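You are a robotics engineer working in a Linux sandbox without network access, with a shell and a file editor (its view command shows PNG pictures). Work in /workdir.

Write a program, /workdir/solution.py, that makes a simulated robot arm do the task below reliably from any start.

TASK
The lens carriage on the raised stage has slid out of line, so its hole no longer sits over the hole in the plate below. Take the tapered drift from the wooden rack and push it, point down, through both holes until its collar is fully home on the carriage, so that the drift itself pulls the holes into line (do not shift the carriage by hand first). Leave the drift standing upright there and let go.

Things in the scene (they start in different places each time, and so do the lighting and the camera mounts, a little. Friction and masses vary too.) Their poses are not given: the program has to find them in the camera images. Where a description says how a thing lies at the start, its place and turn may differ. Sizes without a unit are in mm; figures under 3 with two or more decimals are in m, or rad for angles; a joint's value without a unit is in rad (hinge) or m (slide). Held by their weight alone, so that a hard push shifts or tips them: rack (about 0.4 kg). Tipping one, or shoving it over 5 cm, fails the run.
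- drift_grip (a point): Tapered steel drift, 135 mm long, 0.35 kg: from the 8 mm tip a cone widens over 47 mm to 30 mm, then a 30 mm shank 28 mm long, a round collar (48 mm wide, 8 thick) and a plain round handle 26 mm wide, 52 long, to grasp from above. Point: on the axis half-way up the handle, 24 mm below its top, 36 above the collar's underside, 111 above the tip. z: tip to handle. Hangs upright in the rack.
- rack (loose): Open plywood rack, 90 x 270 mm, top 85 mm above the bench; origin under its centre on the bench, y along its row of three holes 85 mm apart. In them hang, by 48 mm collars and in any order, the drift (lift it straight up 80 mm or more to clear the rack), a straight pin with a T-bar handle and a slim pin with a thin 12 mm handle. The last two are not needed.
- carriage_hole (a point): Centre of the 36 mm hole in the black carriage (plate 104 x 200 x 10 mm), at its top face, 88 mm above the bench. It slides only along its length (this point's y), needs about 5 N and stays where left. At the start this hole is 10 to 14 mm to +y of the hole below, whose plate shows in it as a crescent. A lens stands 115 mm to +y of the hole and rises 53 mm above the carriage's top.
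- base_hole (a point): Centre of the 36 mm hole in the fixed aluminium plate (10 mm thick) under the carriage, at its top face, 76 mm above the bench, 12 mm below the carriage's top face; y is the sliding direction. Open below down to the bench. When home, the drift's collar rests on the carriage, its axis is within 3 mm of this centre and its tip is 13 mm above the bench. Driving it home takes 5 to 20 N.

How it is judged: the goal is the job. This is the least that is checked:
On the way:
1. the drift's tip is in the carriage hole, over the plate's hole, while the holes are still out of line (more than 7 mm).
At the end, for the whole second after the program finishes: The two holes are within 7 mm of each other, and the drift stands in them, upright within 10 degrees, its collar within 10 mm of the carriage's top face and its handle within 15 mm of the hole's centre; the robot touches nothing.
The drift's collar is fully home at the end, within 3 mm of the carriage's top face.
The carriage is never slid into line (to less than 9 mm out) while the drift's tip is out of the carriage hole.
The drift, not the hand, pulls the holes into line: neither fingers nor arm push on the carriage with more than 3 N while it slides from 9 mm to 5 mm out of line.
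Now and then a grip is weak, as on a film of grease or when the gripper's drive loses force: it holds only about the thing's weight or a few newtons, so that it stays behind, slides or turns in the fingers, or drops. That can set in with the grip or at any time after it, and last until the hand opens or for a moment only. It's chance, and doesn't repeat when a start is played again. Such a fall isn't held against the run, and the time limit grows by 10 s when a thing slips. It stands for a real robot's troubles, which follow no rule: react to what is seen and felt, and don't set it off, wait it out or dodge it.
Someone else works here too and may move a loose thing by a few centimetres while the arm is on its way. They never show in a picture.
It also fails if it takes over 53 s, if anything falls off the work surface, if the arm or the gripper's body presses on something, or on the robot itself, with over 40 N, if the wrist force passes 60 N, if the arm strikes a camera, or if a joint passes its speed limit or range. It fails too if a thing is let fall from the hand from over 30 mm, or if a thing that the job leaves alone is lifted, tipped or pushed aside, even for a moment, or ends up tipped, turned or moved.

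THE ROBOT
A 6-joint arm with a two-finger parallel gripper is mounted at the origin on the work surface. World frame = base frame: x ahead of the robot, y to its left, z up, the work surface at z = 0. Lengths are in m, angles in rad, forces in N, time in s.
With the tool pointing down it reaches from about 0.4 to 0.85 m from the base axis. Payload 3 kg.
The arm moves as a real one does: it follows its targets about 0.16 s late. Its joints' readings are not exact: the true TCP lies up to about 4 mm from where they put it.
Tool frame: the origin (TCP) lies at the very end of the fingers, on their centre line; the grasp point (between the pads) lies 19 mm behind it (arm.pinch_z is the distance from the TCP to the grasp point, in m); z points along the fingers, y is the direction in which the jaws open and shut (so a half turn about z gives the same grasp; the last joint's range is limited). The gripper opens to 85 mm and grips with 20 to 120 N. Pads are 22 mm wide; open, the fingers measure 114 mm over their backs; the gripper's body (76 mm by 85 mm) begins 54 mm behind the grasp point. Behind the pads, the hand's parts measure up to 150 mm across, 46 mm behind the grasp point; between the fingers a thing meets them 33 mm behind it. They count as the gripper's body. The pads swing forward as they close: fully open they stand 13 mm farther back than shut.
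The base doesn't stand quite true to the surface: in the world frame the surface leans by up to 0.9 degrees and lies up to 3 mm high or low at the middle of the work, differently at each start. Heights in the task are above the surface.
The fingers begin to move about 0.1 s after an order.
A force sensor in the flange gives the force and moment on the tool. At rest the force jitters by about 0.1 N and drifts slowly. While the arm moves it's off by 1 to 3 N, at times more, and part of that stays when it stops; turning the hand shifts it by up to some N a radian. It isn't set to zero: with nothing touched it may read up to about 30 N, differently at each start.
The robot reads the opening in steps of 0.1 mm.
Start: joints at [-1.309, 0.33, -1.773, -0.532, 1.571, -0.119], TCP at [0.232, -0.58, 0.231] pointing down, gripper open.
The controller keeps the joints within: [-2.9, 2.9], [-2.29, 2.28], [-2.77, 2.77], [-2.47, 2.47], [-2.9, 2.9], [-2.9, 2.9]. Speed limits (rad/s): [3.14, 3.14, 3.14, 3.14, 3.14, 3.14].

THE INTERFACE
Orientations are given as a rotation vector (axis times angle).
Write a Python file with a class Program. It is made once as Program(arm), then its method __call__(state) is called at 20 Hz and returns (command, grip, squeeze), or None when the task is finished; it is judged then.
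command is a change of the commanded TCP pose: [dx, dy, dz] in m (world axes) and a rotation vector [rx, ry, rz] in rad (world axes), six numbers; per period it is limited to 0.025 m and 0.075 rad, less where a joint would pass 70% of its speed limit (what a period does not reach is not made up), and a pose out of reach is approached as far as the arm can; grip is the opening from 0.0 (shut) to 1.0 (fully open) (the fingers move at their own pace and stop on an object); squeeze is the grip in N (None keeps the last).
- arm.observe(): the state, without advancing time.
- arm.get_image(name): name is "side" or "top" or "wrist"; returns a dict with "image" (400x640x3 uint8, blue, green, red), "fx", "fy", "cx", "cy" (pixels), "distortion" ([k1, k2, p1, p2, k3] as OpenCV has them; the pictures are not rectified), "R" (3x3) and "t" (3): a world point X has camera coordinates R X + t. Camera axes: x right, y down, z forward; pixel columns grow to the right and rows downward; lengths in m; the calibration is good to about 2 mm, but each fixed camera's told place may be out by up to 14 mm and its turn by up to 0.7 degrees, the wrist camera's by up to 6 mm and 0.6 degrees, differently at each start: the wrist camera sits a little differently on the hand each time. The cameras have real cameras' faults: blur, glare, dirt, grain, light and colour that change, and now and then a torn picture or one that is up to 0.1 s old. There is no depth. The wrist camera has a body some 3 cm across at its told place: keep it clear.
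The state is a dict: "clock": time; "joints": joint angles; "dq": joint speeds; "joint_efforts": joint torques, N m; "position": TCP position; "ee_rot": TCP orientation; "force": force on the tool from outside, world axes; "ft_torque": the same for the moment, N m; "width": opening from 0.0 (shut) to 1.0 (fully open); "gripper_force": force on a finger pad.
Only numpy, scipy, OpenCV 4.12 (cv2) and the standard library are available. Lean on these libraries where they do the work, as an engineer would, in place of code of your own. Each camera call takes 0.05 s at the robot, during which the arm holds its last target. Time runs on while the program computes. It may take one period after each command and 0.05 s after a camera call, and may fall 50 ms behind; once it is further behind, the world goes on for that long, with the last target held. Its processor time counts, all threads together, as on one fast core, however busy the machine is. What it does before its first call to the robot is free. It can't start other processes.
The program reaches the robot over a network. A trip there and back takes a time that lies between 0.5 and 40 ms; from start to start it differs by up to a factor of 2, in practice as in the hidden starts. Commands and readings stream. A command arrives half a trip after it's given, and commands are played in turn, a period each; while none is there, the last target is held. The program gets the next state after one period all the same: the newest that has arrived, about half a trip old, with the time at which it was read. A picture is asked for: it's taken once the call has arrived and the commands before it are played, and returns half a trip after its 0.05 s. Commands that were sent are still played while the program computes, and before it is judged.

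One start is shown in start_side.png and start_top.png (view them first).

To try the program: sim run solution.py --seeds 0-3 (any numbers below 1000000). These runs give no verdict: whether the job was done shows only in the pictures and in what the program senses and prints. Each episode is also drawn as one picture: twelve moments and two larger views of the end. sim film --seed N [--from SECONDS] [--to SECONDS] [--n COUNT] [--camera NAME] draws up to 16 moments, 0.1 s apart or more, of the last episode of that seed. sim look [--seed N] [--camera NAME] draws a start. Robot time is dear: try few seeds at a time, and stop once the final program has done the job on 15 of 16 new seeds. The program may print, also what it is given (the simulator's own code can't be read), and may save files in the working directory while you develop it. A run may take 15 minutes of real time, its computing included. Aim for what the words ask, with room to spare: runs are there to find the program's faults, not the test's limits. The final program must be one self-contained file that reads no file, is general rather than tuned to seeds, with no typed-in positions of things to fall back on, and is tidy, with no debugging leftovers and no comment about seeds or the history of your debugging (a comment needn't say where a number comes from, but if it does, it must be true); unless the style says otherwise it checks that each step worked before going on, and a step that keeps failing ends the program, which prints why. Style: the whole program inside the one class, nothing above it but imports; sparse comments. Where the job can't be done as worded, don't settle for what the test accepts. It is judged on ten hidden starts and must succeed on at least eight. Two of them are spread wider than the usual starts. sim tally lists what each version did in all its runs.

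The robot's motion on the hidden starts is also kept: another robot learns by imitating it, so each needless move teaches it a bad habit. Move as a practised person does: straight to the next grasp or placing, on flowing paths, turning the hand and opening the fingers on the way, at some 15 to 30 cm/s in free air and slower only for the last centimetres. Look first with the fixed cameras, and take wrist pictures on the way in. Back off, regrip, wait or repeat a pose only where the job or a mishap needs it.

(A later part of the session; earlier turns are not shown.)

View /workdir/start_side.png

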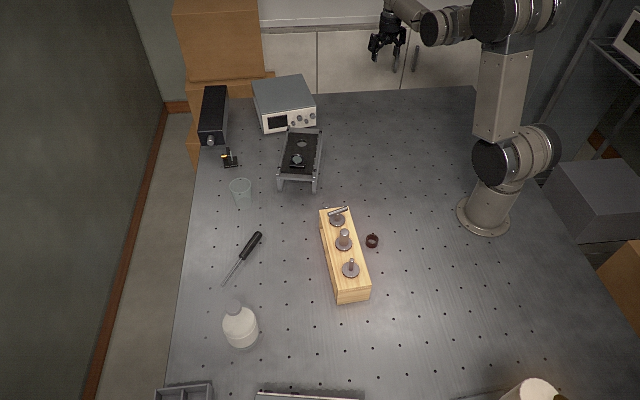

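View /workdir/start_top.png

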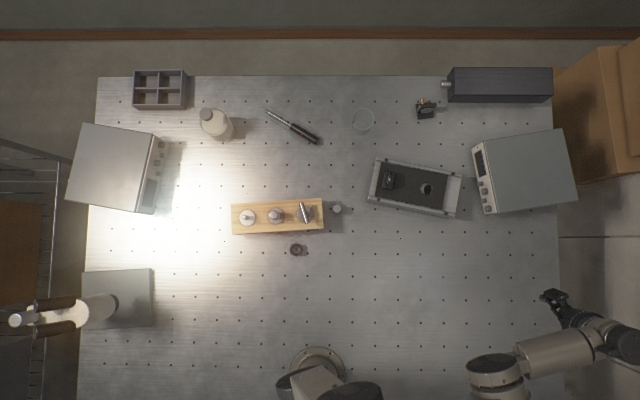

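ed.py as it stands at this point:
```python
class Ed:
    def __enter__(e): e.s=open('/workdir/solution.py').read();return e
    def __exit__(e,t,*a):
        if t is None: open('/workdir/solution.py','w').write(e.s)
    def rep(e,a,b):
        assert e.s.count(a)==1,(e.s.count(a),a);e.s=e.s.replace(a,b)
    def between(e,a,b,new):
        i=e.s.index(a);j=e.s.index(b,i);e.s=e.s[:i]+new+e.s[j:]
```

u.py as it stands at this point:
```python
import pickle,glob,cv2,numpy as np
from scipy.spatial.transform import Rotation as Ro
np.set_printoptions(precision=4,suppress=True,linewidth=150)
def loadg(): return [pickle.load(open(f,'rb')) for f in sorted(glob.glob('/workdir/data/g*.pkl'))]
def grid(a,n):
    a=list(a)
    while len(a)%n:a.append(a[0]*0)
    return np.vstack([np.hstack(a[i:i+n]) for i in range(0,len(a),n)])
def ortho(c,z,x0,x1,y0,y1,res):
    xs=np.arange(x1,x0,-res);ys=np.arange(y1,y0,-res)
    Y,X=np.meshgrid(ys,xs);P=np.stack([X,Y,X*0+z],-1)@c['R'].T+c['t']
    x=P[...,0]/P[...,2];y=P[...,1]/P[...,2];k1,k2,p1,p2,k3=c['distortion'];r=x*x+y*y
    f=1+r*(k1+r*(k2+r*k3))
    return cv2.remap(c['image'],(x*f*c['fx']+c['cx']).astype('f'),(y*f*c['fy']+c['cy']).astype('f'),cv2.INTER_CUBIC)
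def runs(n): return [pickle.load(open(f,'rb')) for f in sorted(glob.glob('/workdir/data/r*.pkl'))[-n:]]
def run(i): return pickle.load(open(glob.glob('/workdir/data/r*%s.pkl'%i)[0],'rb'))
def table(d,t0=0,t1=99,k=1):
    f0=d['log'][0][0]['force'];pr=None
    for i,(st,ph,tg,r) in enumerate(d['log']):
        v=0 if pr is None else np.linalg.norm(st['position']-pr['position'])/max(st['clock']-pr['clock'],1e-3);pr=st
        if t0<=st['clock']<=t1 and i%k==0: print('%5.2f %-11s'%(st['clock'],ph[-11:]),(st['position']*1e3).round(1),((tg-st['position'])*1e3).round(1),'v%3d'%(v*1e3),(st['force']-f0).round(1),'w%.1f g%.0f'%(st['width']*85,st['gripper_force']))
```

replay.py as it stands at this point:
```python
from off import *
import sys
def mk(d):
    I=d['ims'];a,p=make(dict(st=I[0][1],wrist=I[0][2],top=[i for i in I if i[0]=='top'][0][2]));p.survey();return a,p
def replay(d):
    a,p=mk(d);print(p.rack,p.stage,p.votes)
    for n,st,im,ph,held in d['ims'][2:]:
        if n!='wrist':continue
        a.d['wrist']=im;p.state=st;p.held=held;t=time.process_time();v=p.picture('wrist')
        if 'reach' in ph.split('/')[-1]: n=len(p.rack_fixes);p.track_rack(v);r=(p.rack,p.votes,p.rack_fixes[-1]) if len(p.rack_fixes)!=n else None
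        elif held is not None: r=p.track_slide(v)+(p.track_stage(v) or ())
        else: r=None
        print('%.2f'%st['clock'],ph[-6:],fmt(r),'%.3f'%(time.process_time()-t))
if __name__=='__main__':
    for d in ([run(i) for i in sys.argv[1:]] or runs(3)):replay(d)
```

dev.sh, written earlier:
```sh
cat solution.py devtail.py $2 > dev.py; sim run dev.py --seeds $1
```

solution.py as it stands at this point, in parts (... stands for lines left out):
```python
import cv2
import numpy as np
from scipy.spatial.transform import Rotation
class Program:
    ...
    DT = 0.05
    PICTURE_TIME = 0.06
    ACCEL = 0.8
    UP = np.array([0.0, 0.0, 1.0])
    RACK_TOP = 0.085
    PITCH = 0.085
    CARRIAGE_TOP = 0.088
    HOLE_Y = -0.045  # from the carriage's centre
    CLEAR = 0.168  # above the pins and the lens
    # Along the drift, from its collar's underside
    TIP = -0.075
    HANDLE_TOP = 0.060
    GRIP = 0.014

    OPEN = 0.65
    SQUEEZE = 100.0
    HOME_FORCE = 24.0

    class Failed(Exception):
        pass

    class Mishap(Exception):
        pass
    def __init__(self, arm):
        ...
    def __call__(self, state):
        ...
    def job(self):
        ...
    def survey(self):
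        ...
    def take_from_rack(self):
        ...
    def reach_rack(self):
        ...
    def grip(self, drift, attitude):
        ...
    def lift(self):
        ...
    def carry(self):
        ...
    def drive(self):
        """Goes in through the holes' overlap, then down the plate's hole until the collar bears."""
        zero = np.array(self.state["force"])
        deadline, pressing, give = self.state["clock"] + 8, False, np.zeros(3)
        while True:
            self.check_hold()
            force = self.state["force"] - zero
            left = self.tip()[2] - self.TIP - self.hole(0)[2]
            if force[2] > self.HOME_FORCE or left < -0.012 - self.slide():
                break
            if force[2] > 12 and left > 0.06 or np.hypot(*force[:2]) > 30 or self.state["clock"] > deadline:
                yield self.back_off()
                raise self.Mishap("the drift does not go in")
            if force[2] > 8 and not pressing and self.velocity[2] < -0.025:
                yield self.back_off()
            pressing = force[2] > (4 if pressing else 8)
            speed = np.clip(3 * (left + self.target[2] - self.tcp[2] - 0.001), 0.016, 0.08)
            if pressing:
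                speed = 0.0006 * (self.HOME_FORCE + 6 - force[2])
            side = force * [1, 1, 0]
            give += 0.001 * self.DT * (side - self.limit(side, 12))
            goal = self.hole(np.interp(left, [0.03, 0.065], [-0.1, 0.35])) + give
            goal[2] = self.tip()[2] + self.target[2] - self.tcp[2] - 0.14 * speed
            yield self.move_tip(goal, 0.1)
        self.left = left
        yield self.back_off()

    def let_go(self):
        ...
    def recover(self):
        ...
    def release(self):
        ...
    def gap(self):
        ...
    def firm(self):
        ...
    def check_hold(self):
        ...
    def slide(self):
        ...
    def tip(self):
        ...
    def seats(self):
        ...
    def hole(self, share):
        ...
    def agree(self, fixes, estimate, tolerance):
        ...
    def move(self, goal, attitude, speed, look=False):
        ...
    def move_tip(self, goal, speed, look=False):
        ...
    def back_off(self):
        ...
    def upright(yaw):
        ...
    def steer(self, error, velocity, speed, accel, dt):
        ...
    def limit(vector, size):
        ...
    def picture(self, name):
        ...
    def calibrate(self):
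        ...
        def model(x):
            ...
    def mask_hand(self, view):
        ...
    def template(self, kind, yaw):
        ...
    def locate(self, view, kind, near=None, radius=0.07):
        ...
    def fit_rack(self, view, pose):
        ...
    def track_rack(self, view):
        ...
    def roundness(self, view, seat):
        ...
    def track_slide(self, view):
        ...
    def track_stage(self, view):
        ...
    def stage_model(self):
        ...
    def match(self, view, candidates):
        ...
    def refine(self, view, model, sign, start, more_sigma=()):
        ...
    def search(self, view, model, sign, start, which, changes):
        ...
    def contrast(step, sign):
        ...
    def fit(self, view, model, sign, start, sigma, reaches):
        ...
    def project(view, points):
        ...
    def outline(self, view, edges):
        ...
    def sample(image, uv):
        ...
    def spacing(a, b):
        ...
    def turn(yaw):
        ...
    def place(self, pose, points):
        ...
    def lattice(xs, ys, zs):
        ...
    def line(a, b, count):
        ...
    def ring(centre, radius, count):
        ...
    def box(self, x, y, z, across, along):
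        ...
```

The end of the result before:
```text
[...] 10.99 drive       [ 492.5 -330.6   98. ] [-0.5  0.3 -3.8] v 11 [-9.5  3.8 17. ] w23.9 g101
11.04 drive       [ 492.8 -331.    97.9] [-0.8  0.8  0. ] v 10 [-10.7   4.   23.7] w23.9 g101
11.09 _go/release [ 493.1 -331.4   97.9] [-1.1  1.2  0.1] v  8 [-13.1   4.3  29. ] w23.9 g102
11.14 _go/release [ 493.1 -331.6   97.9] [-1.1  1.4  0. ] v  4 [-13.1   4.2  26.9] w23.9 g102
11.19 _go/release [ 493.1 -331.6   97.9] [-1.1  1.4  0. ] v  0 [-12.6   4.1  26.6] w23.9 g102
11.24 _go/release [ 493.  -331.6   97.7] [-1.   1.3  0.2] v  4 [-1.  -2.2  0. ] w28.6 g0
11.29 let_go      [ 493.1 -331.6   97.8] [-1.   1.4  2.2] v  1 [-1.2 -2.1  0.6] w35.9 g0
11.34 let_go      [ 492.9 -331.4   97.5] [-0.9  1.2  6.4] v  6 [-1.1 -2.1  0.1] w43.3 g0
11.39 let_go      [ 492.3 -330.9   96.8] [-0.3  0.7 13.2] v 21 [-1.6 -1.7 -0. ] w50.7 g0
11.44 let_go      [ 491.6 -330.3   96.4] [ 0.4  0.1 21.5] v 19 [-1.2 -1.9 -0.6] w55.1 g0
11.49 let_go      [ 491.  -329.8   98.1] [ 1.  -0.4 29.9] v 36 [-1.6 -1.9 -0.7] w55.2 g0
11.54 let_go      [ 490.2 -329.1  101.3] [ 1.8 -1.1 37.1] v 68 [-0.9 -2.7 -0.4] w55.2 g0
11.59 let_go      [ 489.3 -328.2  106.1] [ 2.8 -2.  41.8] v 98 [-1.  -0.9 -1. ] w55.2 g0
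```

```bash
cd /workdir; python3 - <<'E'
from ed import *
with Ed() as e:
    e.rep("if force[2] > self.HOME_FORCE or left < -0.012 - self.slide():","if force[2] > (self.SEAT_FORCE if left < 0.005 else self.DRIVE_FORCE) or left < -0.012 - self.slide():")
    e.rep("    HOME_FORCE = 24.0","    SEAT_FORCE = 12.0\n    DRIVE_FORCE = 25.0")
    e.rep("speed = 0.0006 * (self.HOME_FORCE + 6 - force[2])","speed = 0.0004 * (self.DRIVE_FORCE + 10 - force[2])")
    e.rep("- 0.001), 0.016, 0.08)","- 0.001), 0.013, 0.08)")
    e.rep("[-0.1, 0.35]","[-0.07, 0.35]")
E
cat > drop.py <<'E'
Logged = Program
class Program(Logged):
    _t=None
    def __call__(s, st):
        r=super().__call__(st)
        if r is None: return r
        mode,a,b=open('/workdir/drop.txt').read().split()
        if not hasattr(s,'_u'): s._u=np.random.default_rng(s._id).uniform(float(a),float(b))
        if s._t is None and s.held is not None:
            ph=s._ph.split('/')[-1]
            if mode=='carry' and ph=='carry' and s.spacing(s.tcp,s.seat)>s._u*s.spacing(s.hole(0),s.seat): s._t=st['clock']
            if mode=='drive' and ph=='drive' and s.tip()[2]-s.hole(0)[2]<s._u: s._t=st['clock']
            if mode=='lift' and ph in('lift','carry') and s.tip()[2]>s._u: s._t=st['clock']
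            if s._t: print('DROP',round(s._u,3),s.tip().round(3))
        if s._t and st['clock']<s._t+.4: r=(r[0],.36,r[2])
        return r
E
echo carry 0.15 0.9 > drop.txt; sh dev.sh 11-16 drop.py | grep -v drawn;  echo drive -0.02 0.02 > drop.txt; sh dev.sh 17-19 drop.py| grep -v drawn
python3 -c "
from u import *
o=[]
for d in runs(9):o+=[i[2]['image'] for i in d['ims'][-3:]]
cv2.imwrite('m.png',grid(o[:15],3));cv2.imwrite('m2.png',grid(o[15:],3))"
```

View /workdir/m.png

View /workdir/m2.png

```text
seed 11: ran (10.43 s, 0.22 s of it while the program computed)
  peaks (forces smoothed over 0.04 s; joint_speed as a share of its limit): {'wrist_N': 29.36, 'joint_speed': 0.42}
  printed:
    [0.0 reach_rack] [3.6 grip] [4.0 lift] [4.7 carry] DROP 0.822 [0.47  0.215 0.166]
    [7.0 drive] Mishap: the drift has left the hand
    [7.1 release] [7.5 recover] Stopped: lost
    
    gmin 0 slides [] id 783139814 stage [ 0.4953  0.3039 -0.0056 -0.2686  0.014 ]
seed 12: ran (11.64 s, 0.19 s of it while the program computed)
  peaks (forces smoothed over 0.04 s; joint_speed as a share of its limit): {'wrist_N': 9.76, 'joint_speed': 0.31}
  printed:
    [0.0 reach_rack] [5.0 grip] [5.3 lift] [5.9 carry] DROP 0.392 [0.456 0.069 0.186]
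    Mishap: the drift has left the hand
    [8.3 release] [8.7 recover] Stopped: lost
    
    gmin 0 slides [5] id 277328904 stage [ 0.484  -0.28    0.     -0.1745  0.012 ]
seed 13: ran (10.68 s, 0.24 s of it while the program computed)
  peaks (forces smoothed over 0.04 s; joint_speed as a share of its limit): {'wrist_N': 8.97, 'joint_speed': 0.32}
  printed:
    [0.0 reach_rack] [4.4 grip] [4.7 lift] [5.4 carry] DROP 0.486 [ 0.536 -0.055  0.186]
    Mishap: the drift has left the hand
    [7.3 release] [7.7 recover] Stopped: lost
    
    gmin 0 slides [] id 819118578 stage [ 0.5397 -0.1988  0.0011 -0.1385  0.011 ]
seed 14: ran (12.1 s, 0.22 s of it while the program computed)
  peaks (forces smoothed over 0.04 s; joint_speed as a share of its limit): {'wrist_N': 8.19, 'joint_speed': 0.31}
  printed:
    [0.0 reach_rack] [4.7 grip] [5.0 lift] [5.6 carry] DROP 0.823 [ 0.494 -0.249  0.17 ]
    [8.7 drive] Mishap: the drift has left the hand
    [8.8 release] [9.1 recover] Stopped: lost
    
    gmin 0 slides [] id 22988667 stage [ 0.4802 -0.2846  0.0026  0.2174  0.0118]
seed 15: ran (12.19 s, 0.24 s of it while the program computed)
  peaks (forces smoothed over 0.04 s; joint_speed as a share of its limit): {'wrist_N': 10.1, 'joint_speed': 0.29}
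  printed:
    [0.0 reach_rack] [2.9 grip] [3.2 lift] Mishap: poor grip at the rack
    [4.0 release] [4.4 reach_rack] [5.1 grip] [5.4 lift] [6.1 carry] DROP 0.677 [0.519 0.016 0.177]
    Mishap: the drift has left the hand
    [8.8 release] [9.2 recover] Stopped: lost
    
    gmin 0 slides [6] id 686976207 stage [ 0.5515  0.2055  0.003  -0.2664  0.0106]
seed 16: ran (13.37 s, 0.24 s of it while the program computed)
  peaks (forces smoothed over 0.04 s; joint_speed as a share of its limit): {'wrist_N': 7.57, 'joint_speed': 0.25}
  printed:
    [0.0 reach_rack] [5.3 grip] [5.6 lift] [6.3 carry] DROP 0.881 [ 0.574 -0.236  0.166]
    [10.0 drive] Mishap: the drift has left the hand
    [10.0 release] [10.4 recover] Stopped: lost
    
    gmin 0 slides [6, 5, 5] id 987314843 stage [ 0.5813 -0.2729  0.0044 -0.0823  0.0136]
6 run
seed 17: ran (10.29 s, 0.23 s of it while the program computed)
  peaks (forces smoothed over 0.04 s; joint_speed as a share of its limit): {'wrist_N': 57.86, 'joint_speed': 0.33}
  printed:
    [0.0 reach_rack] [3.1 grip] [3.4 lift] [4.1 carry] [6.8 drive] DROP 0.002 [0.61  0.155 0.092]
    [7.9 release] [8.1 let_go] left 0.030524152952924613
    
    gmin 0 slides [] id 227405333 stage [ 0.6126  0.1954  0.0048 -0.0685  0.0107]
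seed 18: stopped at 9.88 s: the force at the wrist passed 60 N (9.88 s, 0.16 s of it while the program computed)
  peaks (forces smoothed over 0.04 s; joint_speed as a share of its limit): {'wrist_N': 63.96, 'joint_speed': 0.34}
  printed:
    [0.0 reach_rack] [4.7 grip] [5.1 lift] [5.8 carry] [9.0 drive] DROP 0.019 [ 0.463 -0.323  0.106]
    Mishap: the drift has left the hand
    [9.8 release] 
seed 19: stopped at 11.28 s: the force at the wrist passed 60 N (11.28 s, 0.22 s of it while the program computed)
  peaks (forces smoothed over 0.04 s; joint_speed as a share of its limit): {'wrist_N': 60.93, 'joint_speed': 0.28}
  printed:
    [0.0 reach_rack] [5.2 grip] [5.6 lift] [6.2 carry] [10.1 drive] DROP -0.009 [ 0.496 -0.33   0.076]
    [11.3 release] 
3 run
```

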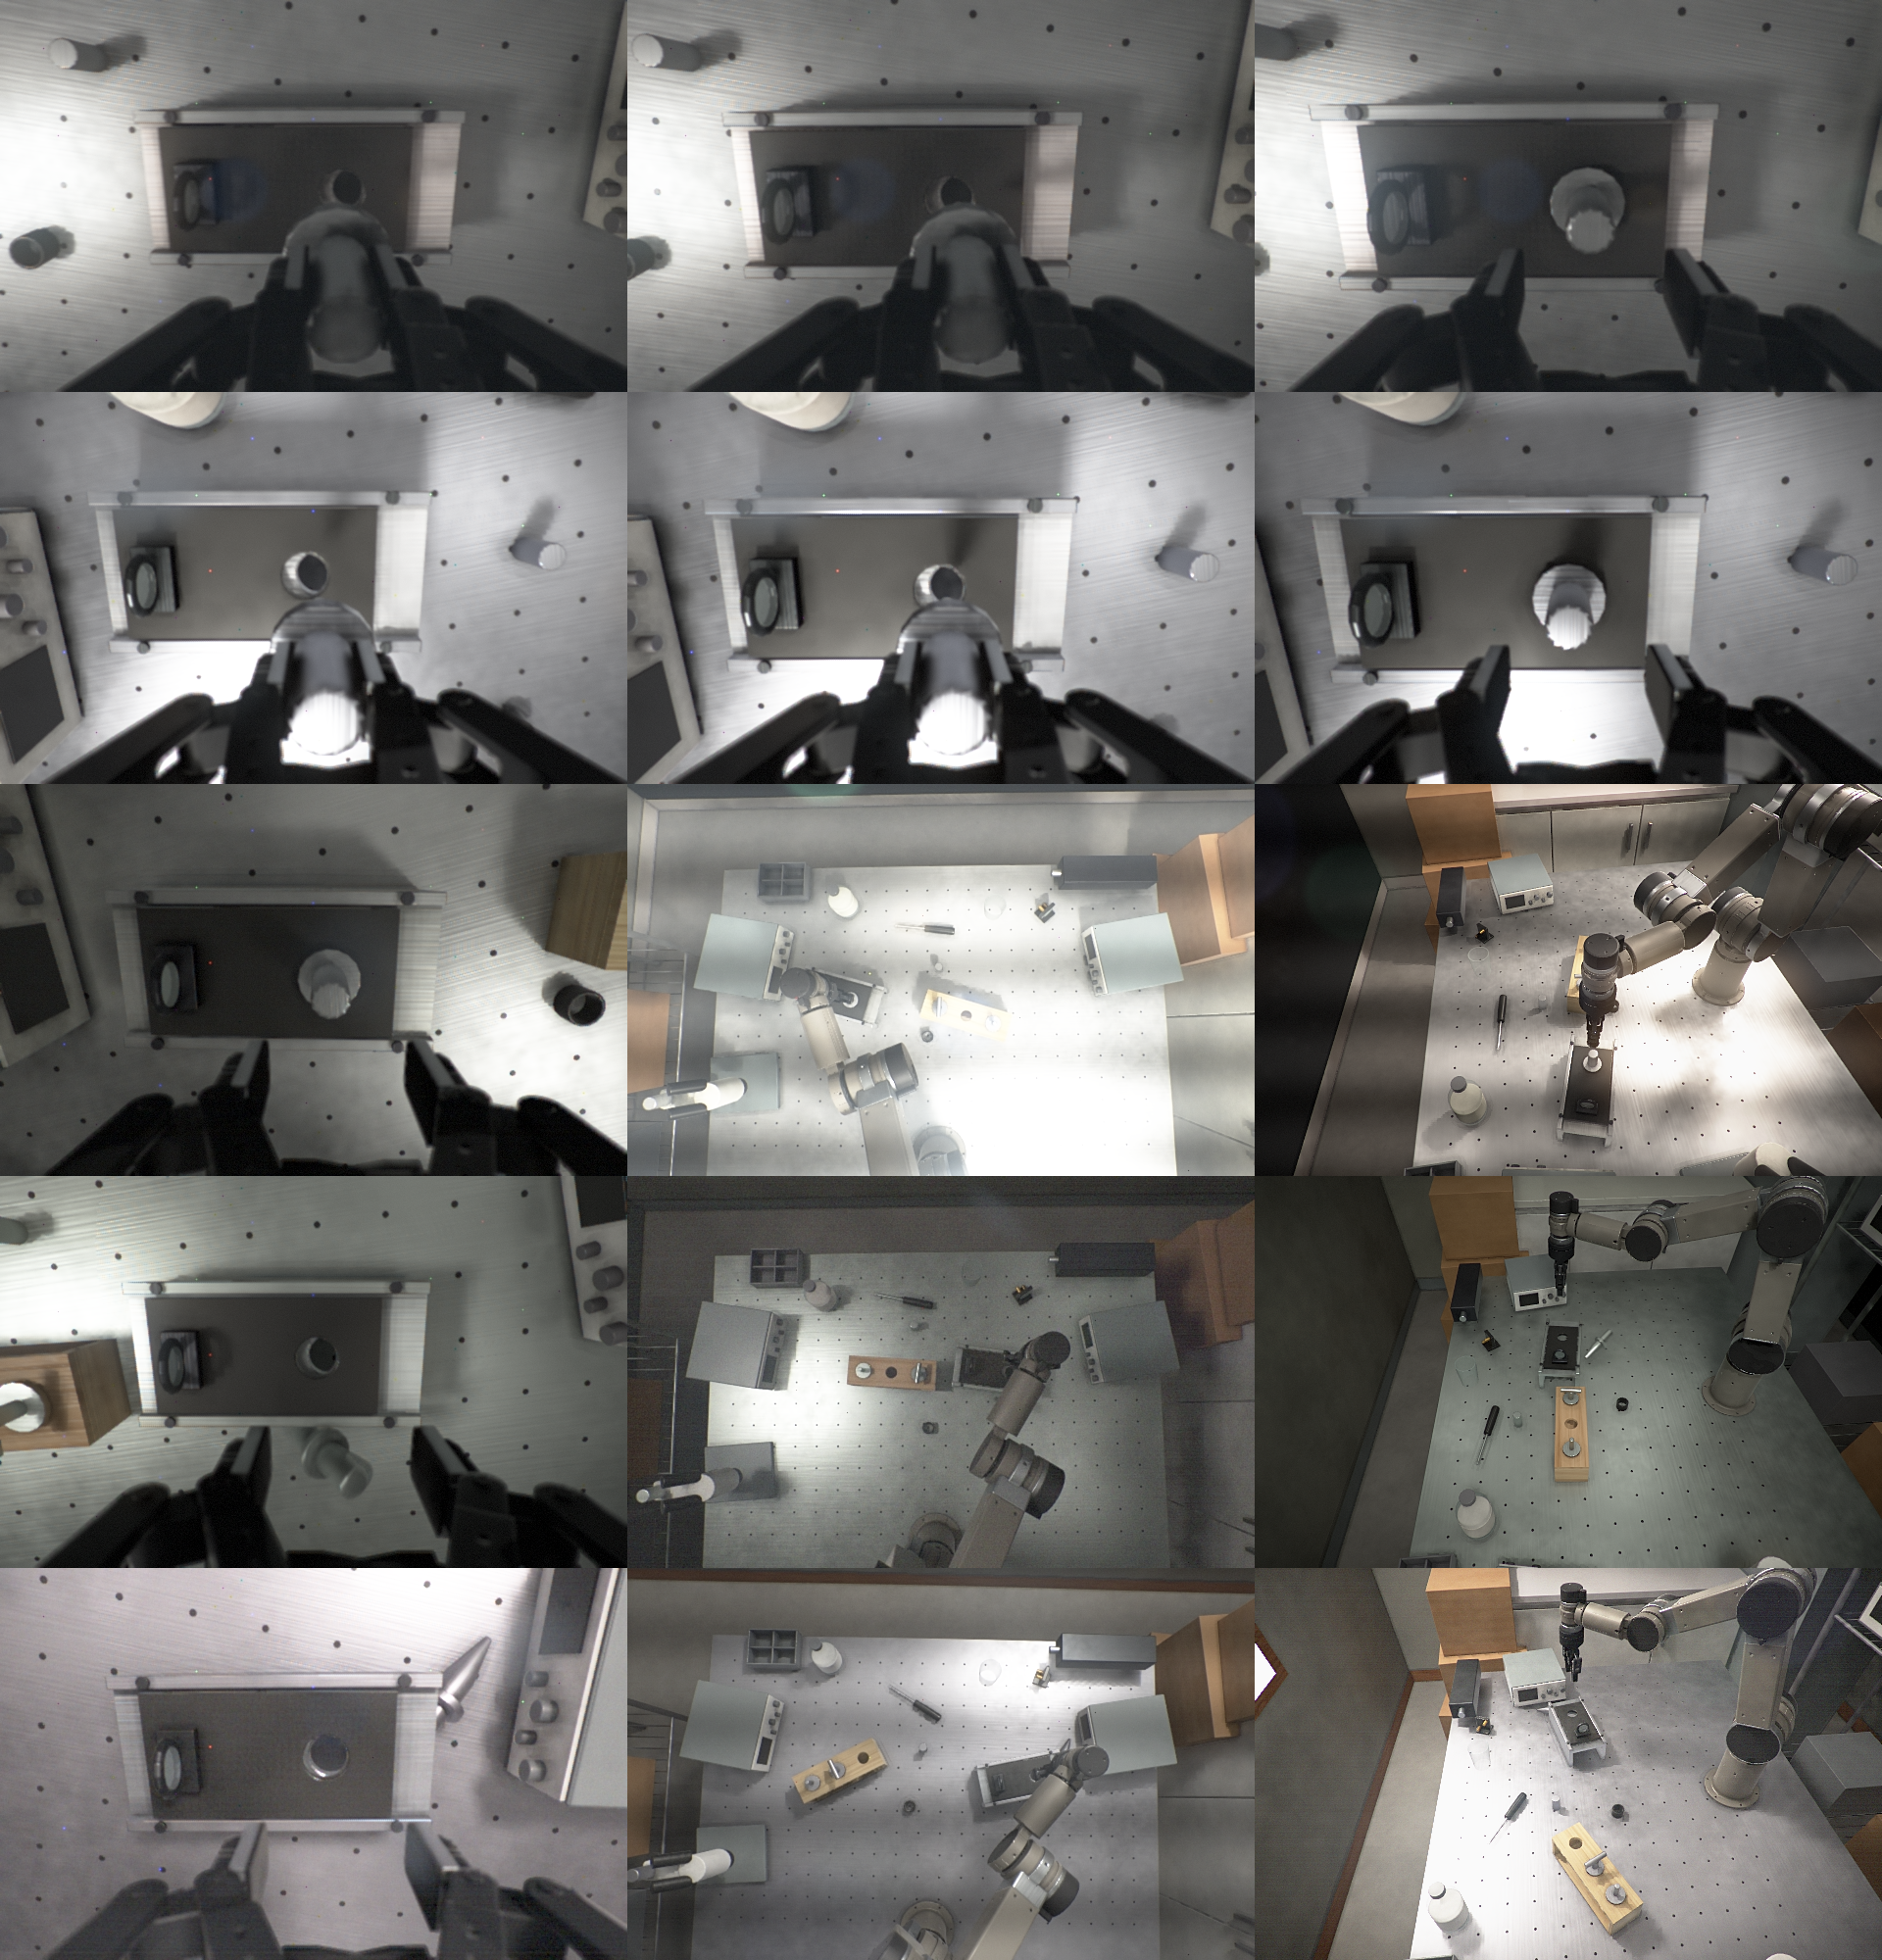

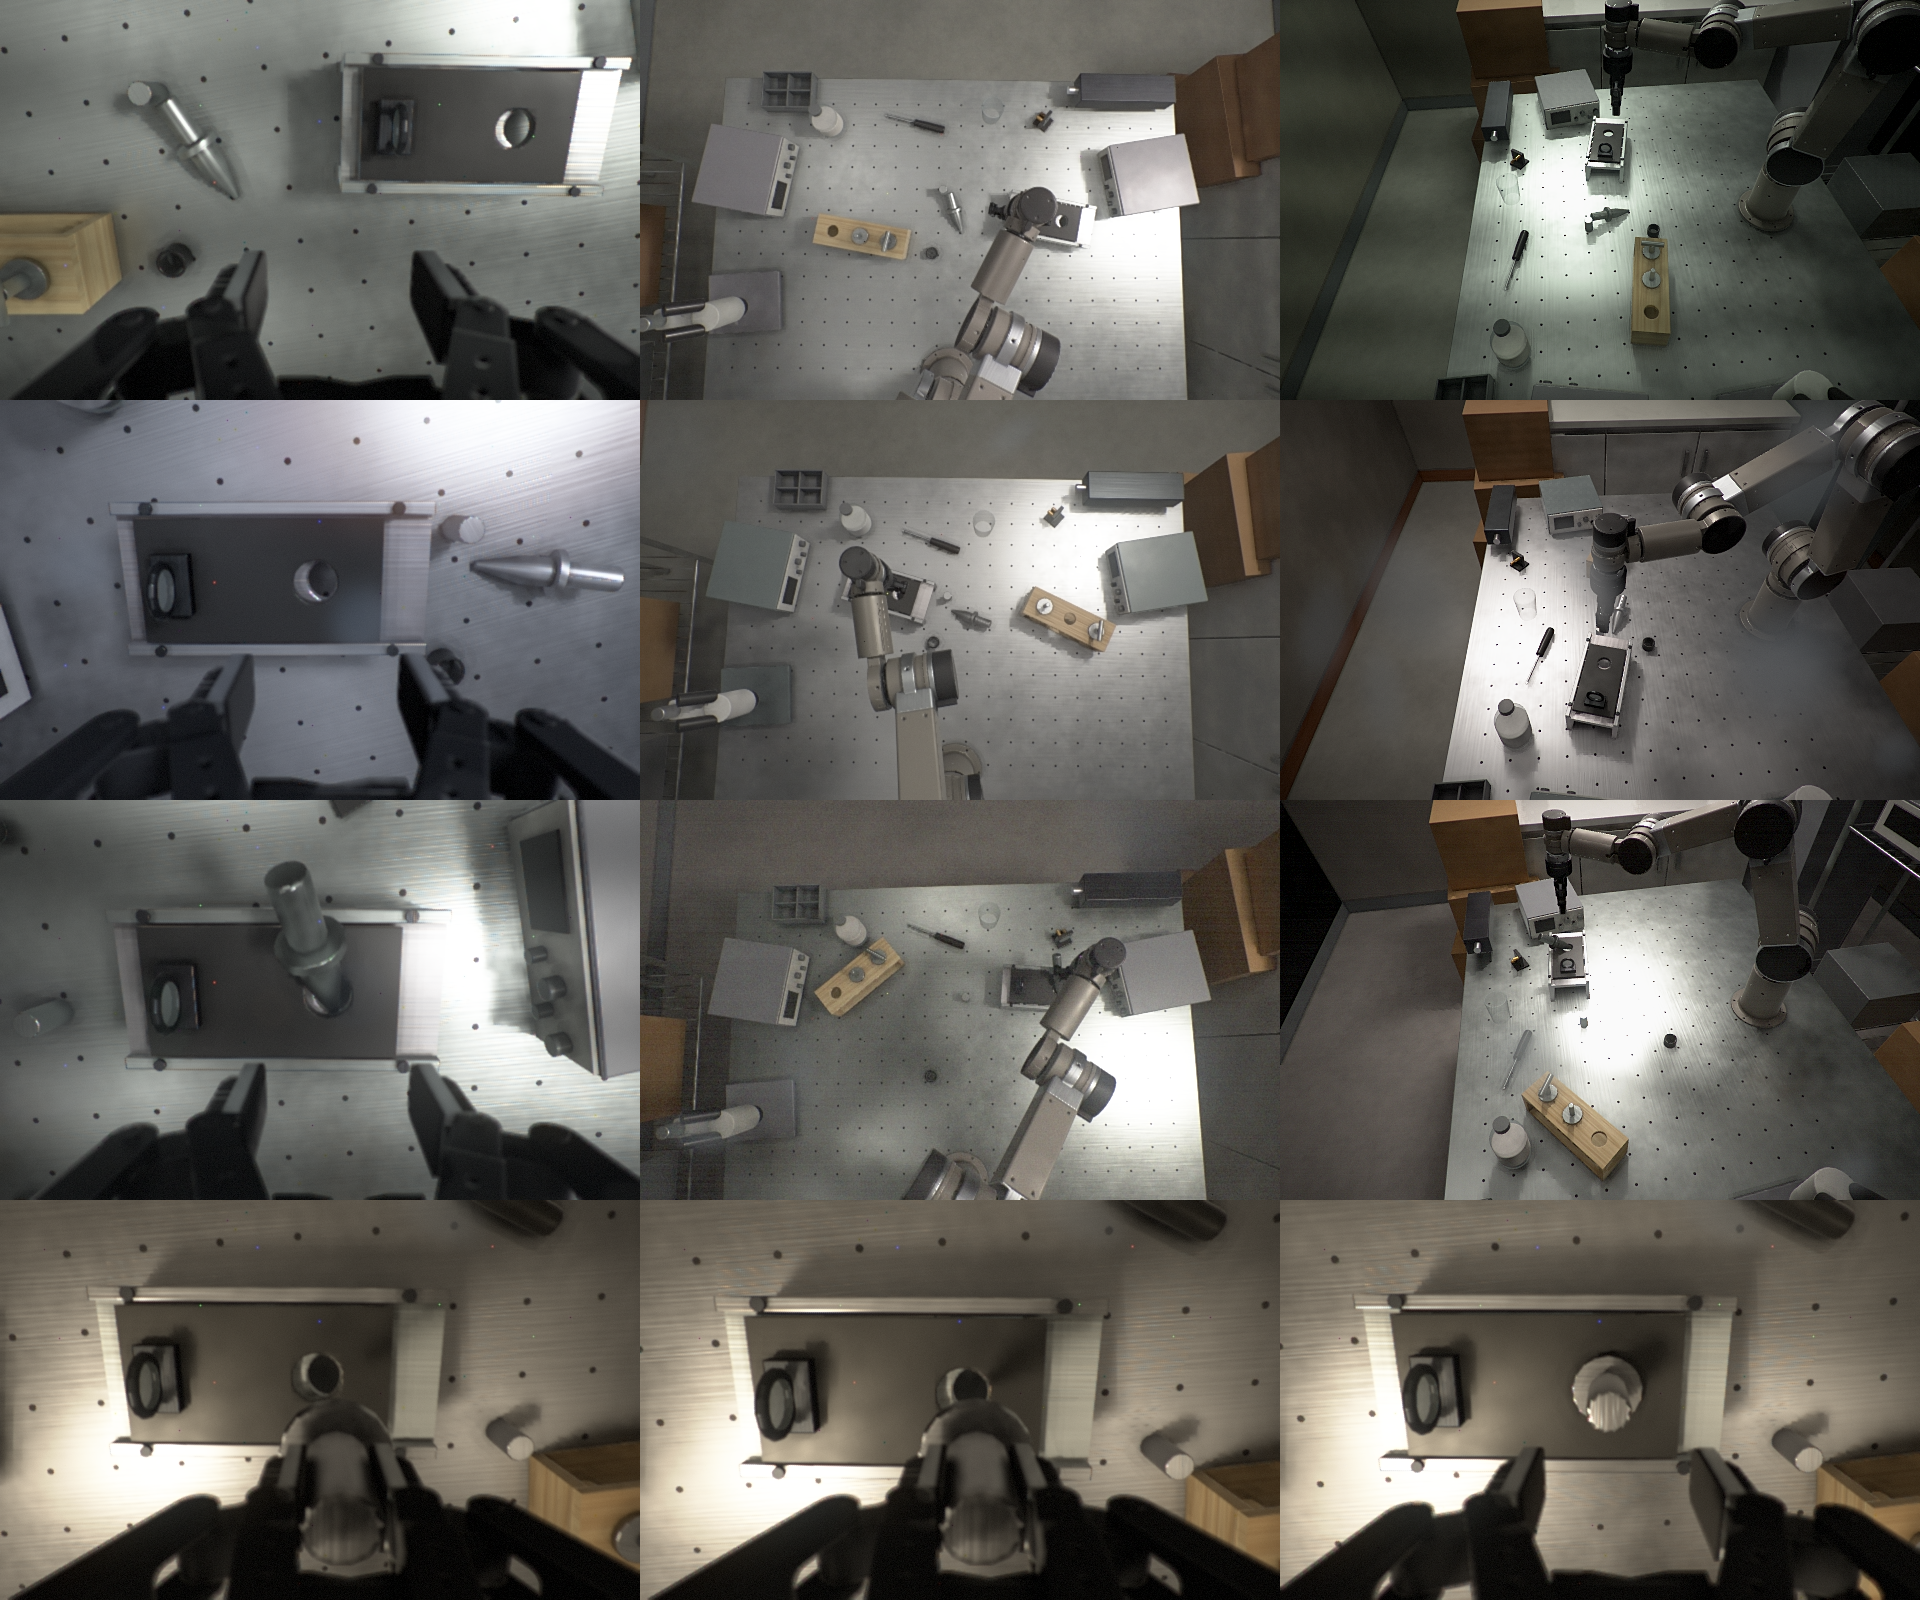

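```bash
cd /workdir; python3 -c "
from u import *
table(run(227405333),7.1,8.15);print();table(run(686976207),3.1,4.5);print();table(run(783139814),6.4,7.6)"; python3 replay.py 987314843 | tail -22
```

```text
 7.12 drive       [609.9 154.8 187.2] [  0.1  -0.5 -17.9] v 78 [-1.8 -1.  -3.6] w23.9 g99
 7.17 drive       [609.9 154.8 183.3] [  0.1  -0.5 -17.9] v 79 [-1.4 -1.4 -3.4] w23.9 g99
 7.22 drive       [609.9 154.8 179.2] [  0.1  -0.5 -17.9] v 80 [-1.6 -1.1 -3. ] w23.9 g99
 7.28 drive       [609.9 154.8 175.1] [  0.1  -0.5 -17.8] v 81 [-1.8 -0.6 -3.9] w23.9 g99
 7.33 drive       [610.  154.8 171.2] [  0.   -0.7 -17.9] v 78 [-1.2 -0.1  0. ] w28.6 g0
 7.38 drive       [610.3 154.8 167.7] [ -0.3  -0.9 -18.3] v 71 [-0.9 -1.3  0.8] w30.5 g0
 7.42 drive       [610.3 154.8 163.5] [ -0.2  -1.2 -18.2] v 82 [-0.9 -1.2  0.4] w30.6 g0
 7.47 drive       [610.2 154.8 159.5] [ -0.2  -1.6 -18.1] v 80 [-1.1 -1.   0.4] w30.6 g0
 7.53 drive       [610.1 154.8 155.4] [ -0.2  -2.1 -18. ] v 81 [-1.4 -1.1  0.1] w30.6 g0
 7.58 drive       [610.  154.7 151.3] [ -0.1  -2.5 -18. ] v 81 [-1.3 -1.2  0.5] w30.6 g0
 7.62 drive       [609.9 154.7 147.2] [  0.   -3.  -17.4] v 81 [-1.3 -0.9  1.2] w30.6 g0
 7.67 drive       [609.7 154.7 143.2] [  0.1  -3.5 -16.3] v 81 [-1.6 -1.4  0.2] w30.6 g0
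 7.72 drive       [609.7 154.5 139.3] [ 0.1 -3.3  0. ] v 76 [-1.9 -6.5  3.8] w25.9 g2
 7.78 drive       [612.2 154.  139.2] [-2.5 -3.2 -0.4] v 51 [-20.7 -10.7  54.4] w21.9 g96
 7.83 drive       [613.5 153.9 139.3] [-3.8 -3.2  0. ] v 26 [-21.3  -9.7  53.7] w21.9 g96
 7.88 _go/release [613.6 153.9 139.3] [-3.8 -3.2 -0. ] v  0 [-21.9  -8.   54.2] w21.9 g96
 7.92 _go/release [613.3 153.7 139.4] [-3.5 -3.  -0.1] v  6 [-16.6  -5.6  43.2] w21.9 g96
 7.97 _go/release [611.7 153.4 137.7] [-2.  -2.7  1.6] v 46 [-2.8 -4.6 12.1] w21.6 g106
 8.03 _go/release [610.9 153.2 136.8] [-1.1 -2.4  2.5] v 25 [-1.2 -1.6  0.2] w26.3 g0
 8.07 let_go      [610.4 153.2 136.3] [-0.6 -2.4  5. ] v 14 [-1.1 -1.1  0.9] w33.6 g0
 8.12 let_go      [609.9 153.1 136.2] [-0.2 -2.4  9.1] v  9 [-1.4 -1.4  0.5] w41.0 g0

 3.10 m_rack/grip [ 475.3 -347.8   99. ] [-0.1  0.6 -2.3] v 15 [-1.3 -0.1  0.3] w43.3 g0
 3.15 m_rack/grip [ 475.3 -347.7   98.5] [-0.1  0.5 -1.9] v  9 [-1.5 -0.1  0.2] w35.9 g0
 3.20 m_rack/grip [ 475.2 -347.6   98.1] [-0.   0.4 -1.4] v  8 [-1.5  0.3  0.3] w28.4 g0
 3.25 m_rack/lift [ 475.5 -347.8   98.4] [-0.3  0.7  0.2] v  9 [-4.2  2.3 13.5] w23.9 g97
 3.30 m_rack/lift [ 475.5 -347.8   98.4] [-0.3  0.7  4.2] v  0 [-2.8  1.6  8.6] w23.9 g97
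 3.35 m_rack/lift [ 475.5 -347.8   98.4] [-0.3  0.6 10.2] v  0 [-3.   1.6  8.6] w23.9 g97
 3.40 m_rack/lift [ 475.5 -347.8   98.4] [-0.3  0.6 18.2] v  0 [-2.8  1.7  8.6] w23.9 g97
 3.45 m_rack/lift [ 475.3 -347.6   98.7] [-0.   0.4 28. ] v  8 [-1.2 -0.1 -3.3] w23.9 g98
 3.50 m_rack/lift [ 474.  -346.4  100.1] [ 1.2 -0.8 37.6] v 44 [-1.3 -0.4 -5. ] w23.9 g98
 3.55 m_rack/lift [ 472.7 -345.1  103.9] [ 2.5 -2.1 44.8] v 83 [-0.4  0.2 -6.4] w23.9 g98
 3.60 m_rack/lift [ 472.2 -344.7  110.5] [ 3.  -2.5 49.2] v133 [-2.2  1.  -5.5] w23.9 g98
 3.65 m_rack/lift [ 472.4 -344.8  119.2] [ 2.8 -2.4 49.4] v174 [-2.8  1.1 -4.1] w24.7 g51
 3.70 m_rack/lift [ 472.6 -345.   129. ] [ 2.6 -2.2 46.6] v196 [-3.2  0.6 -3.3] w25.0 g40
 3.75 m_rack/lift [ 472.8 -345.2  139.3] [ 2.4 -1.9 41.3] v206 [-2.6  0.1 -2.5] w25.0 g39
 3.80 m_rack/lift [ 473.  -345.4  149.2] [ 2.2 -1.7 34.5] v197 [-2.4  0.  -2.6] w25.0 g35
 3.85 m_rack/lift [ 473.2 -345.5  158. ] [ 2.  -1.6 26.7] v176 [-2.1  0.4 -2.3] w25.0 g26
 3.90 m_rack/lift [ 473.3 -345.6  165.3] [ 1.9 -1.5 18.4] v145 [-1.3  0.8 -0.5] w24.7 g12
 3.95 m_rack/lift [ 473.4 -345.7  171. ] [ 1.8 -1.4  9.7] v113 [-1.8 -0.1  1.3] w17.2 g0
 4.00 m_rack/lift [ 473.5 -345.9  174.9] [ 1.7 -1.3  0. ] v 78 [-2.   0.   0.5] w9.1 g0
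 4.05 ack/release [ 473.7 -346.1  177.3] [ 1.5 -1.1 -2.5] v 49 [-2.  -0.1  0.8] w1.3 g0
 4.10 ack/release [ 473.9 -346.3  177.9] [ 1.3 -0.9 -3. ] v 11 [-2.4  0.6 -1.1] w0.0 g0
 4.15 ack/release [ 473.9 -346.2  177.8] [ 1.3 -0.9 -3. ] v  0 [-1.8  0.4 -0.4] w0.0 g0
 4.20 ack/release [ 474.4 -346.8  178.7] [ 0.8 -0.4 -3.8] v 22 [-2.3  0.2 -0.3] w4.7 g0
 4.25 ack/release [ 475.2 -347.5  179.2] [-0.   0.3 -4.3] v 23 [-2.   0.4  0.1] w12.0 g0
 4.30 ack/release [ 475.6 -347.8  179. ] [-0.4  0.6 -4.1] v 10 [-2.5 -0.1  0.6] w19.5 g0
 4.35 ack/release [ 475.7 -348.   178.6] [-0.5  0.9 -3.7] v 10 [-2.3  0.   0.4] w26.9 g0
 4.40 /reach_rack [ 475.8 -348.1  178.2] [-0.6  0.9 -5.3] v  8 [-2.   0.   0.7] w34.4 g0
 4.45 /reach_rack [ 475.9 -348.1  177.8] [ -0.7   1.  -19. ] v  7 [-2.1  0.   0.5] w41.8 g0
 4.50 /reach_rack [ 476.1 -348.3  177.5] [ -0.9   1.1 -27.1] v  6 [-2.2  0.2  0.5] w49.2 g0

 6.43 _rack/carry [471.4 214.7 258.1] [10.1 36.8 -9.1] v238 [ 2.2  1.9 -3.8] w23.9 g98
 6.48 _rack/carry [472.9 224.  255.9] [ 10.2  35.6 -25.5] v194 [ 0.6  1.1 -3.4] w23.9 g98
 6.53 _rack/carry [474.4 232.1 253.2] [  9.1  29.2 -31.3] v174 [ 0.9  0.1 -2.6] w23.9 g98
 6.64 _rack/carry [478.7 248.3 241. ] [  5.1  14.  -27. ] v190 [ 1.2  1.7 -0.3] w30.5 g0
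 6.69 _rack/carry [480.7 253.4 236.1] [  3.4  10.6 -37.3] v148 [ 1.4  0.4 -0.6] w30.6 g0
 6.74 _rack/carry [482.6 257.1 231.1] [  1.9   7.3 -37.3] v129 [2.1 2.7 3.4] w30.6 g0
 6.85 _rack/carry [484.7 262.1 214.5] [  0.2   2.7 -23.7] v161 [ 2.8  9.2 46.4] w30.6 g25
 6.90 _rack/carry [487.1 264.1 211.3] [ -2.    0.8 -23.7] v 89 [3.  1.3 6.3] w30.6 g0
 6.95 drive       [484.9 263.8 202.5] [  0.4   1.2 -18.3] v183 [ 1.6 -0.1 -1.4] w30.6 g0
 7.06 drive       [484.8 264.4 192.6] [  0.6   0.6 -12.4] v 90 [ 1.5  0.3 -0.1] w17.3 g0
 7.11 ver/release [485.1 264.6 190.1] [  0.3   0.4 -11.9] v 51 [1.  0.1 0.5] w9.9 g0
 7.16 ver/release [485.3 264.7 187.4] [ 0.1  0.2 -9.2] v 54 [0.8 0.3 0.9] w2.4 g0
 7.21 ver/release [485.4 264.8 184.3] [-0.   0.2 -6.2] v 60 [1.2 0.1 0.3] w0.1 g0
 7.26 ver/release [485.4 264.8 181.5] [-0.   0.2 -3.4] v 56 [1.9 0.6 0.3] w4.7 g0
 7.31 ver/release [485.4 264.8 179.6] [ 0.   0.2 -1.5] v 37 [1.4 0.2 0.3] w12.1 g0
 7.36 ver/release [485.4 264.8 178.6] [-0.   0.2 -0.4] v 20 [ 1.8  0.4 -0. ] w19.5 g0
 7.41 ver/release [485.4 264.8 178.1] [-0.   0.1  0.1] v 10 [ 1.6 -0.1  0.4] w27.0 g0
 7.46 recover     [485.5 264.8 177.8] [-0.1  0.1  2.4] v  6 [ 1.6 -0.2  0.6] w34.4 g0
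 7.51 recover     [485.5 264.9 177.7] [-0.1  0.1  6.5] v  2 [1.6 0.  0.8] w41.8 g0
 7.56 recover     [485.5 264.9 177.6] [-0.1  0.1 12.6] v  0 [ 1.6 -0.1  0.9] w49.2 g0
4.54 h_rack [0.6392 0.3009 0.0033 0.6744] [0.3679 0.5467 1.6518] [0.5856 0.3673 0.0883] 0.068
4.76 h_rack [0.6393 0.301  0.0027 0.678 ] [0.2943 0.638  1.9074] [0.586  0.3672 0.0877] 0.068
4.97 h_rack [0.6392 0.3011 0.0018 0.679 ] [0.2354 0.6398 2.0426] [0.5868 0.3687 0.0868] 0.104
6.19 k/lift 0.5112 0.5112 [0. 0. 2.] 0.038
6.46 /carry 0.4478 0.4478 [1. 0. 1.] 0.037
6.67 /carry 0.4898 0.4898 [0. 0. 2.] 0.038
6.88 /carry 0.3862 0.3862 [0. 0. 2.] 0.037
7.09 /carry 0.3781 0.3781 [2. 0. 0.] 0.037
7.31 /carry 0.4167 0.4167 [2. 0. 0.] 0.036
7.53 /carry 0.4215 0.4123 [-3.  0.  6.] 0.038
7.74 /carry 0.4212 0.3189 [-3.  0.  6.] 0.035
7.95 /carry 0.4355 0.4203 [-3.  0.  6.] 0.036
8.16 /carry 0.4461 0.4452 [-3.  0.  6.] 0.036
8.38 /carry 0.4803 0.424 [-3.  0.  6.] 0.038
8.59 /carry 0.4965 0.4104 [-2.  0.  5.] 0.037
8.81 /carry 0.5147 0.4264 [-2.  0.  5.] 0.036
9.03 /carry 0.5393 0.4134 [-2.  0.  5.] 0.094
9.23 /carry 0.5202 0.41 [-2.  0.  5.] 0.097
9.44 /carry 0.4684 0.3846 [-2.  0.  5.] 0.5708 0.7444 [ 0.5816 -0.2729  0.0047 -0.0823  0.0137] 0.108
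9.66 /carry 0.2287 0.2038 [ 2.  0. 11.] 0.525 0.7778 [ 0.5813 -0.2727  0.0044 -0.0826  0.0136] 0.062
9.88 /carry 0.0923 0.0445 [ 2.  0. 23.] 0.5597 0.6545 [ 0.581  -0.2729  0.0039 -0.0786  0.011 ] 0.063
11.89 ecover - 0.009
```

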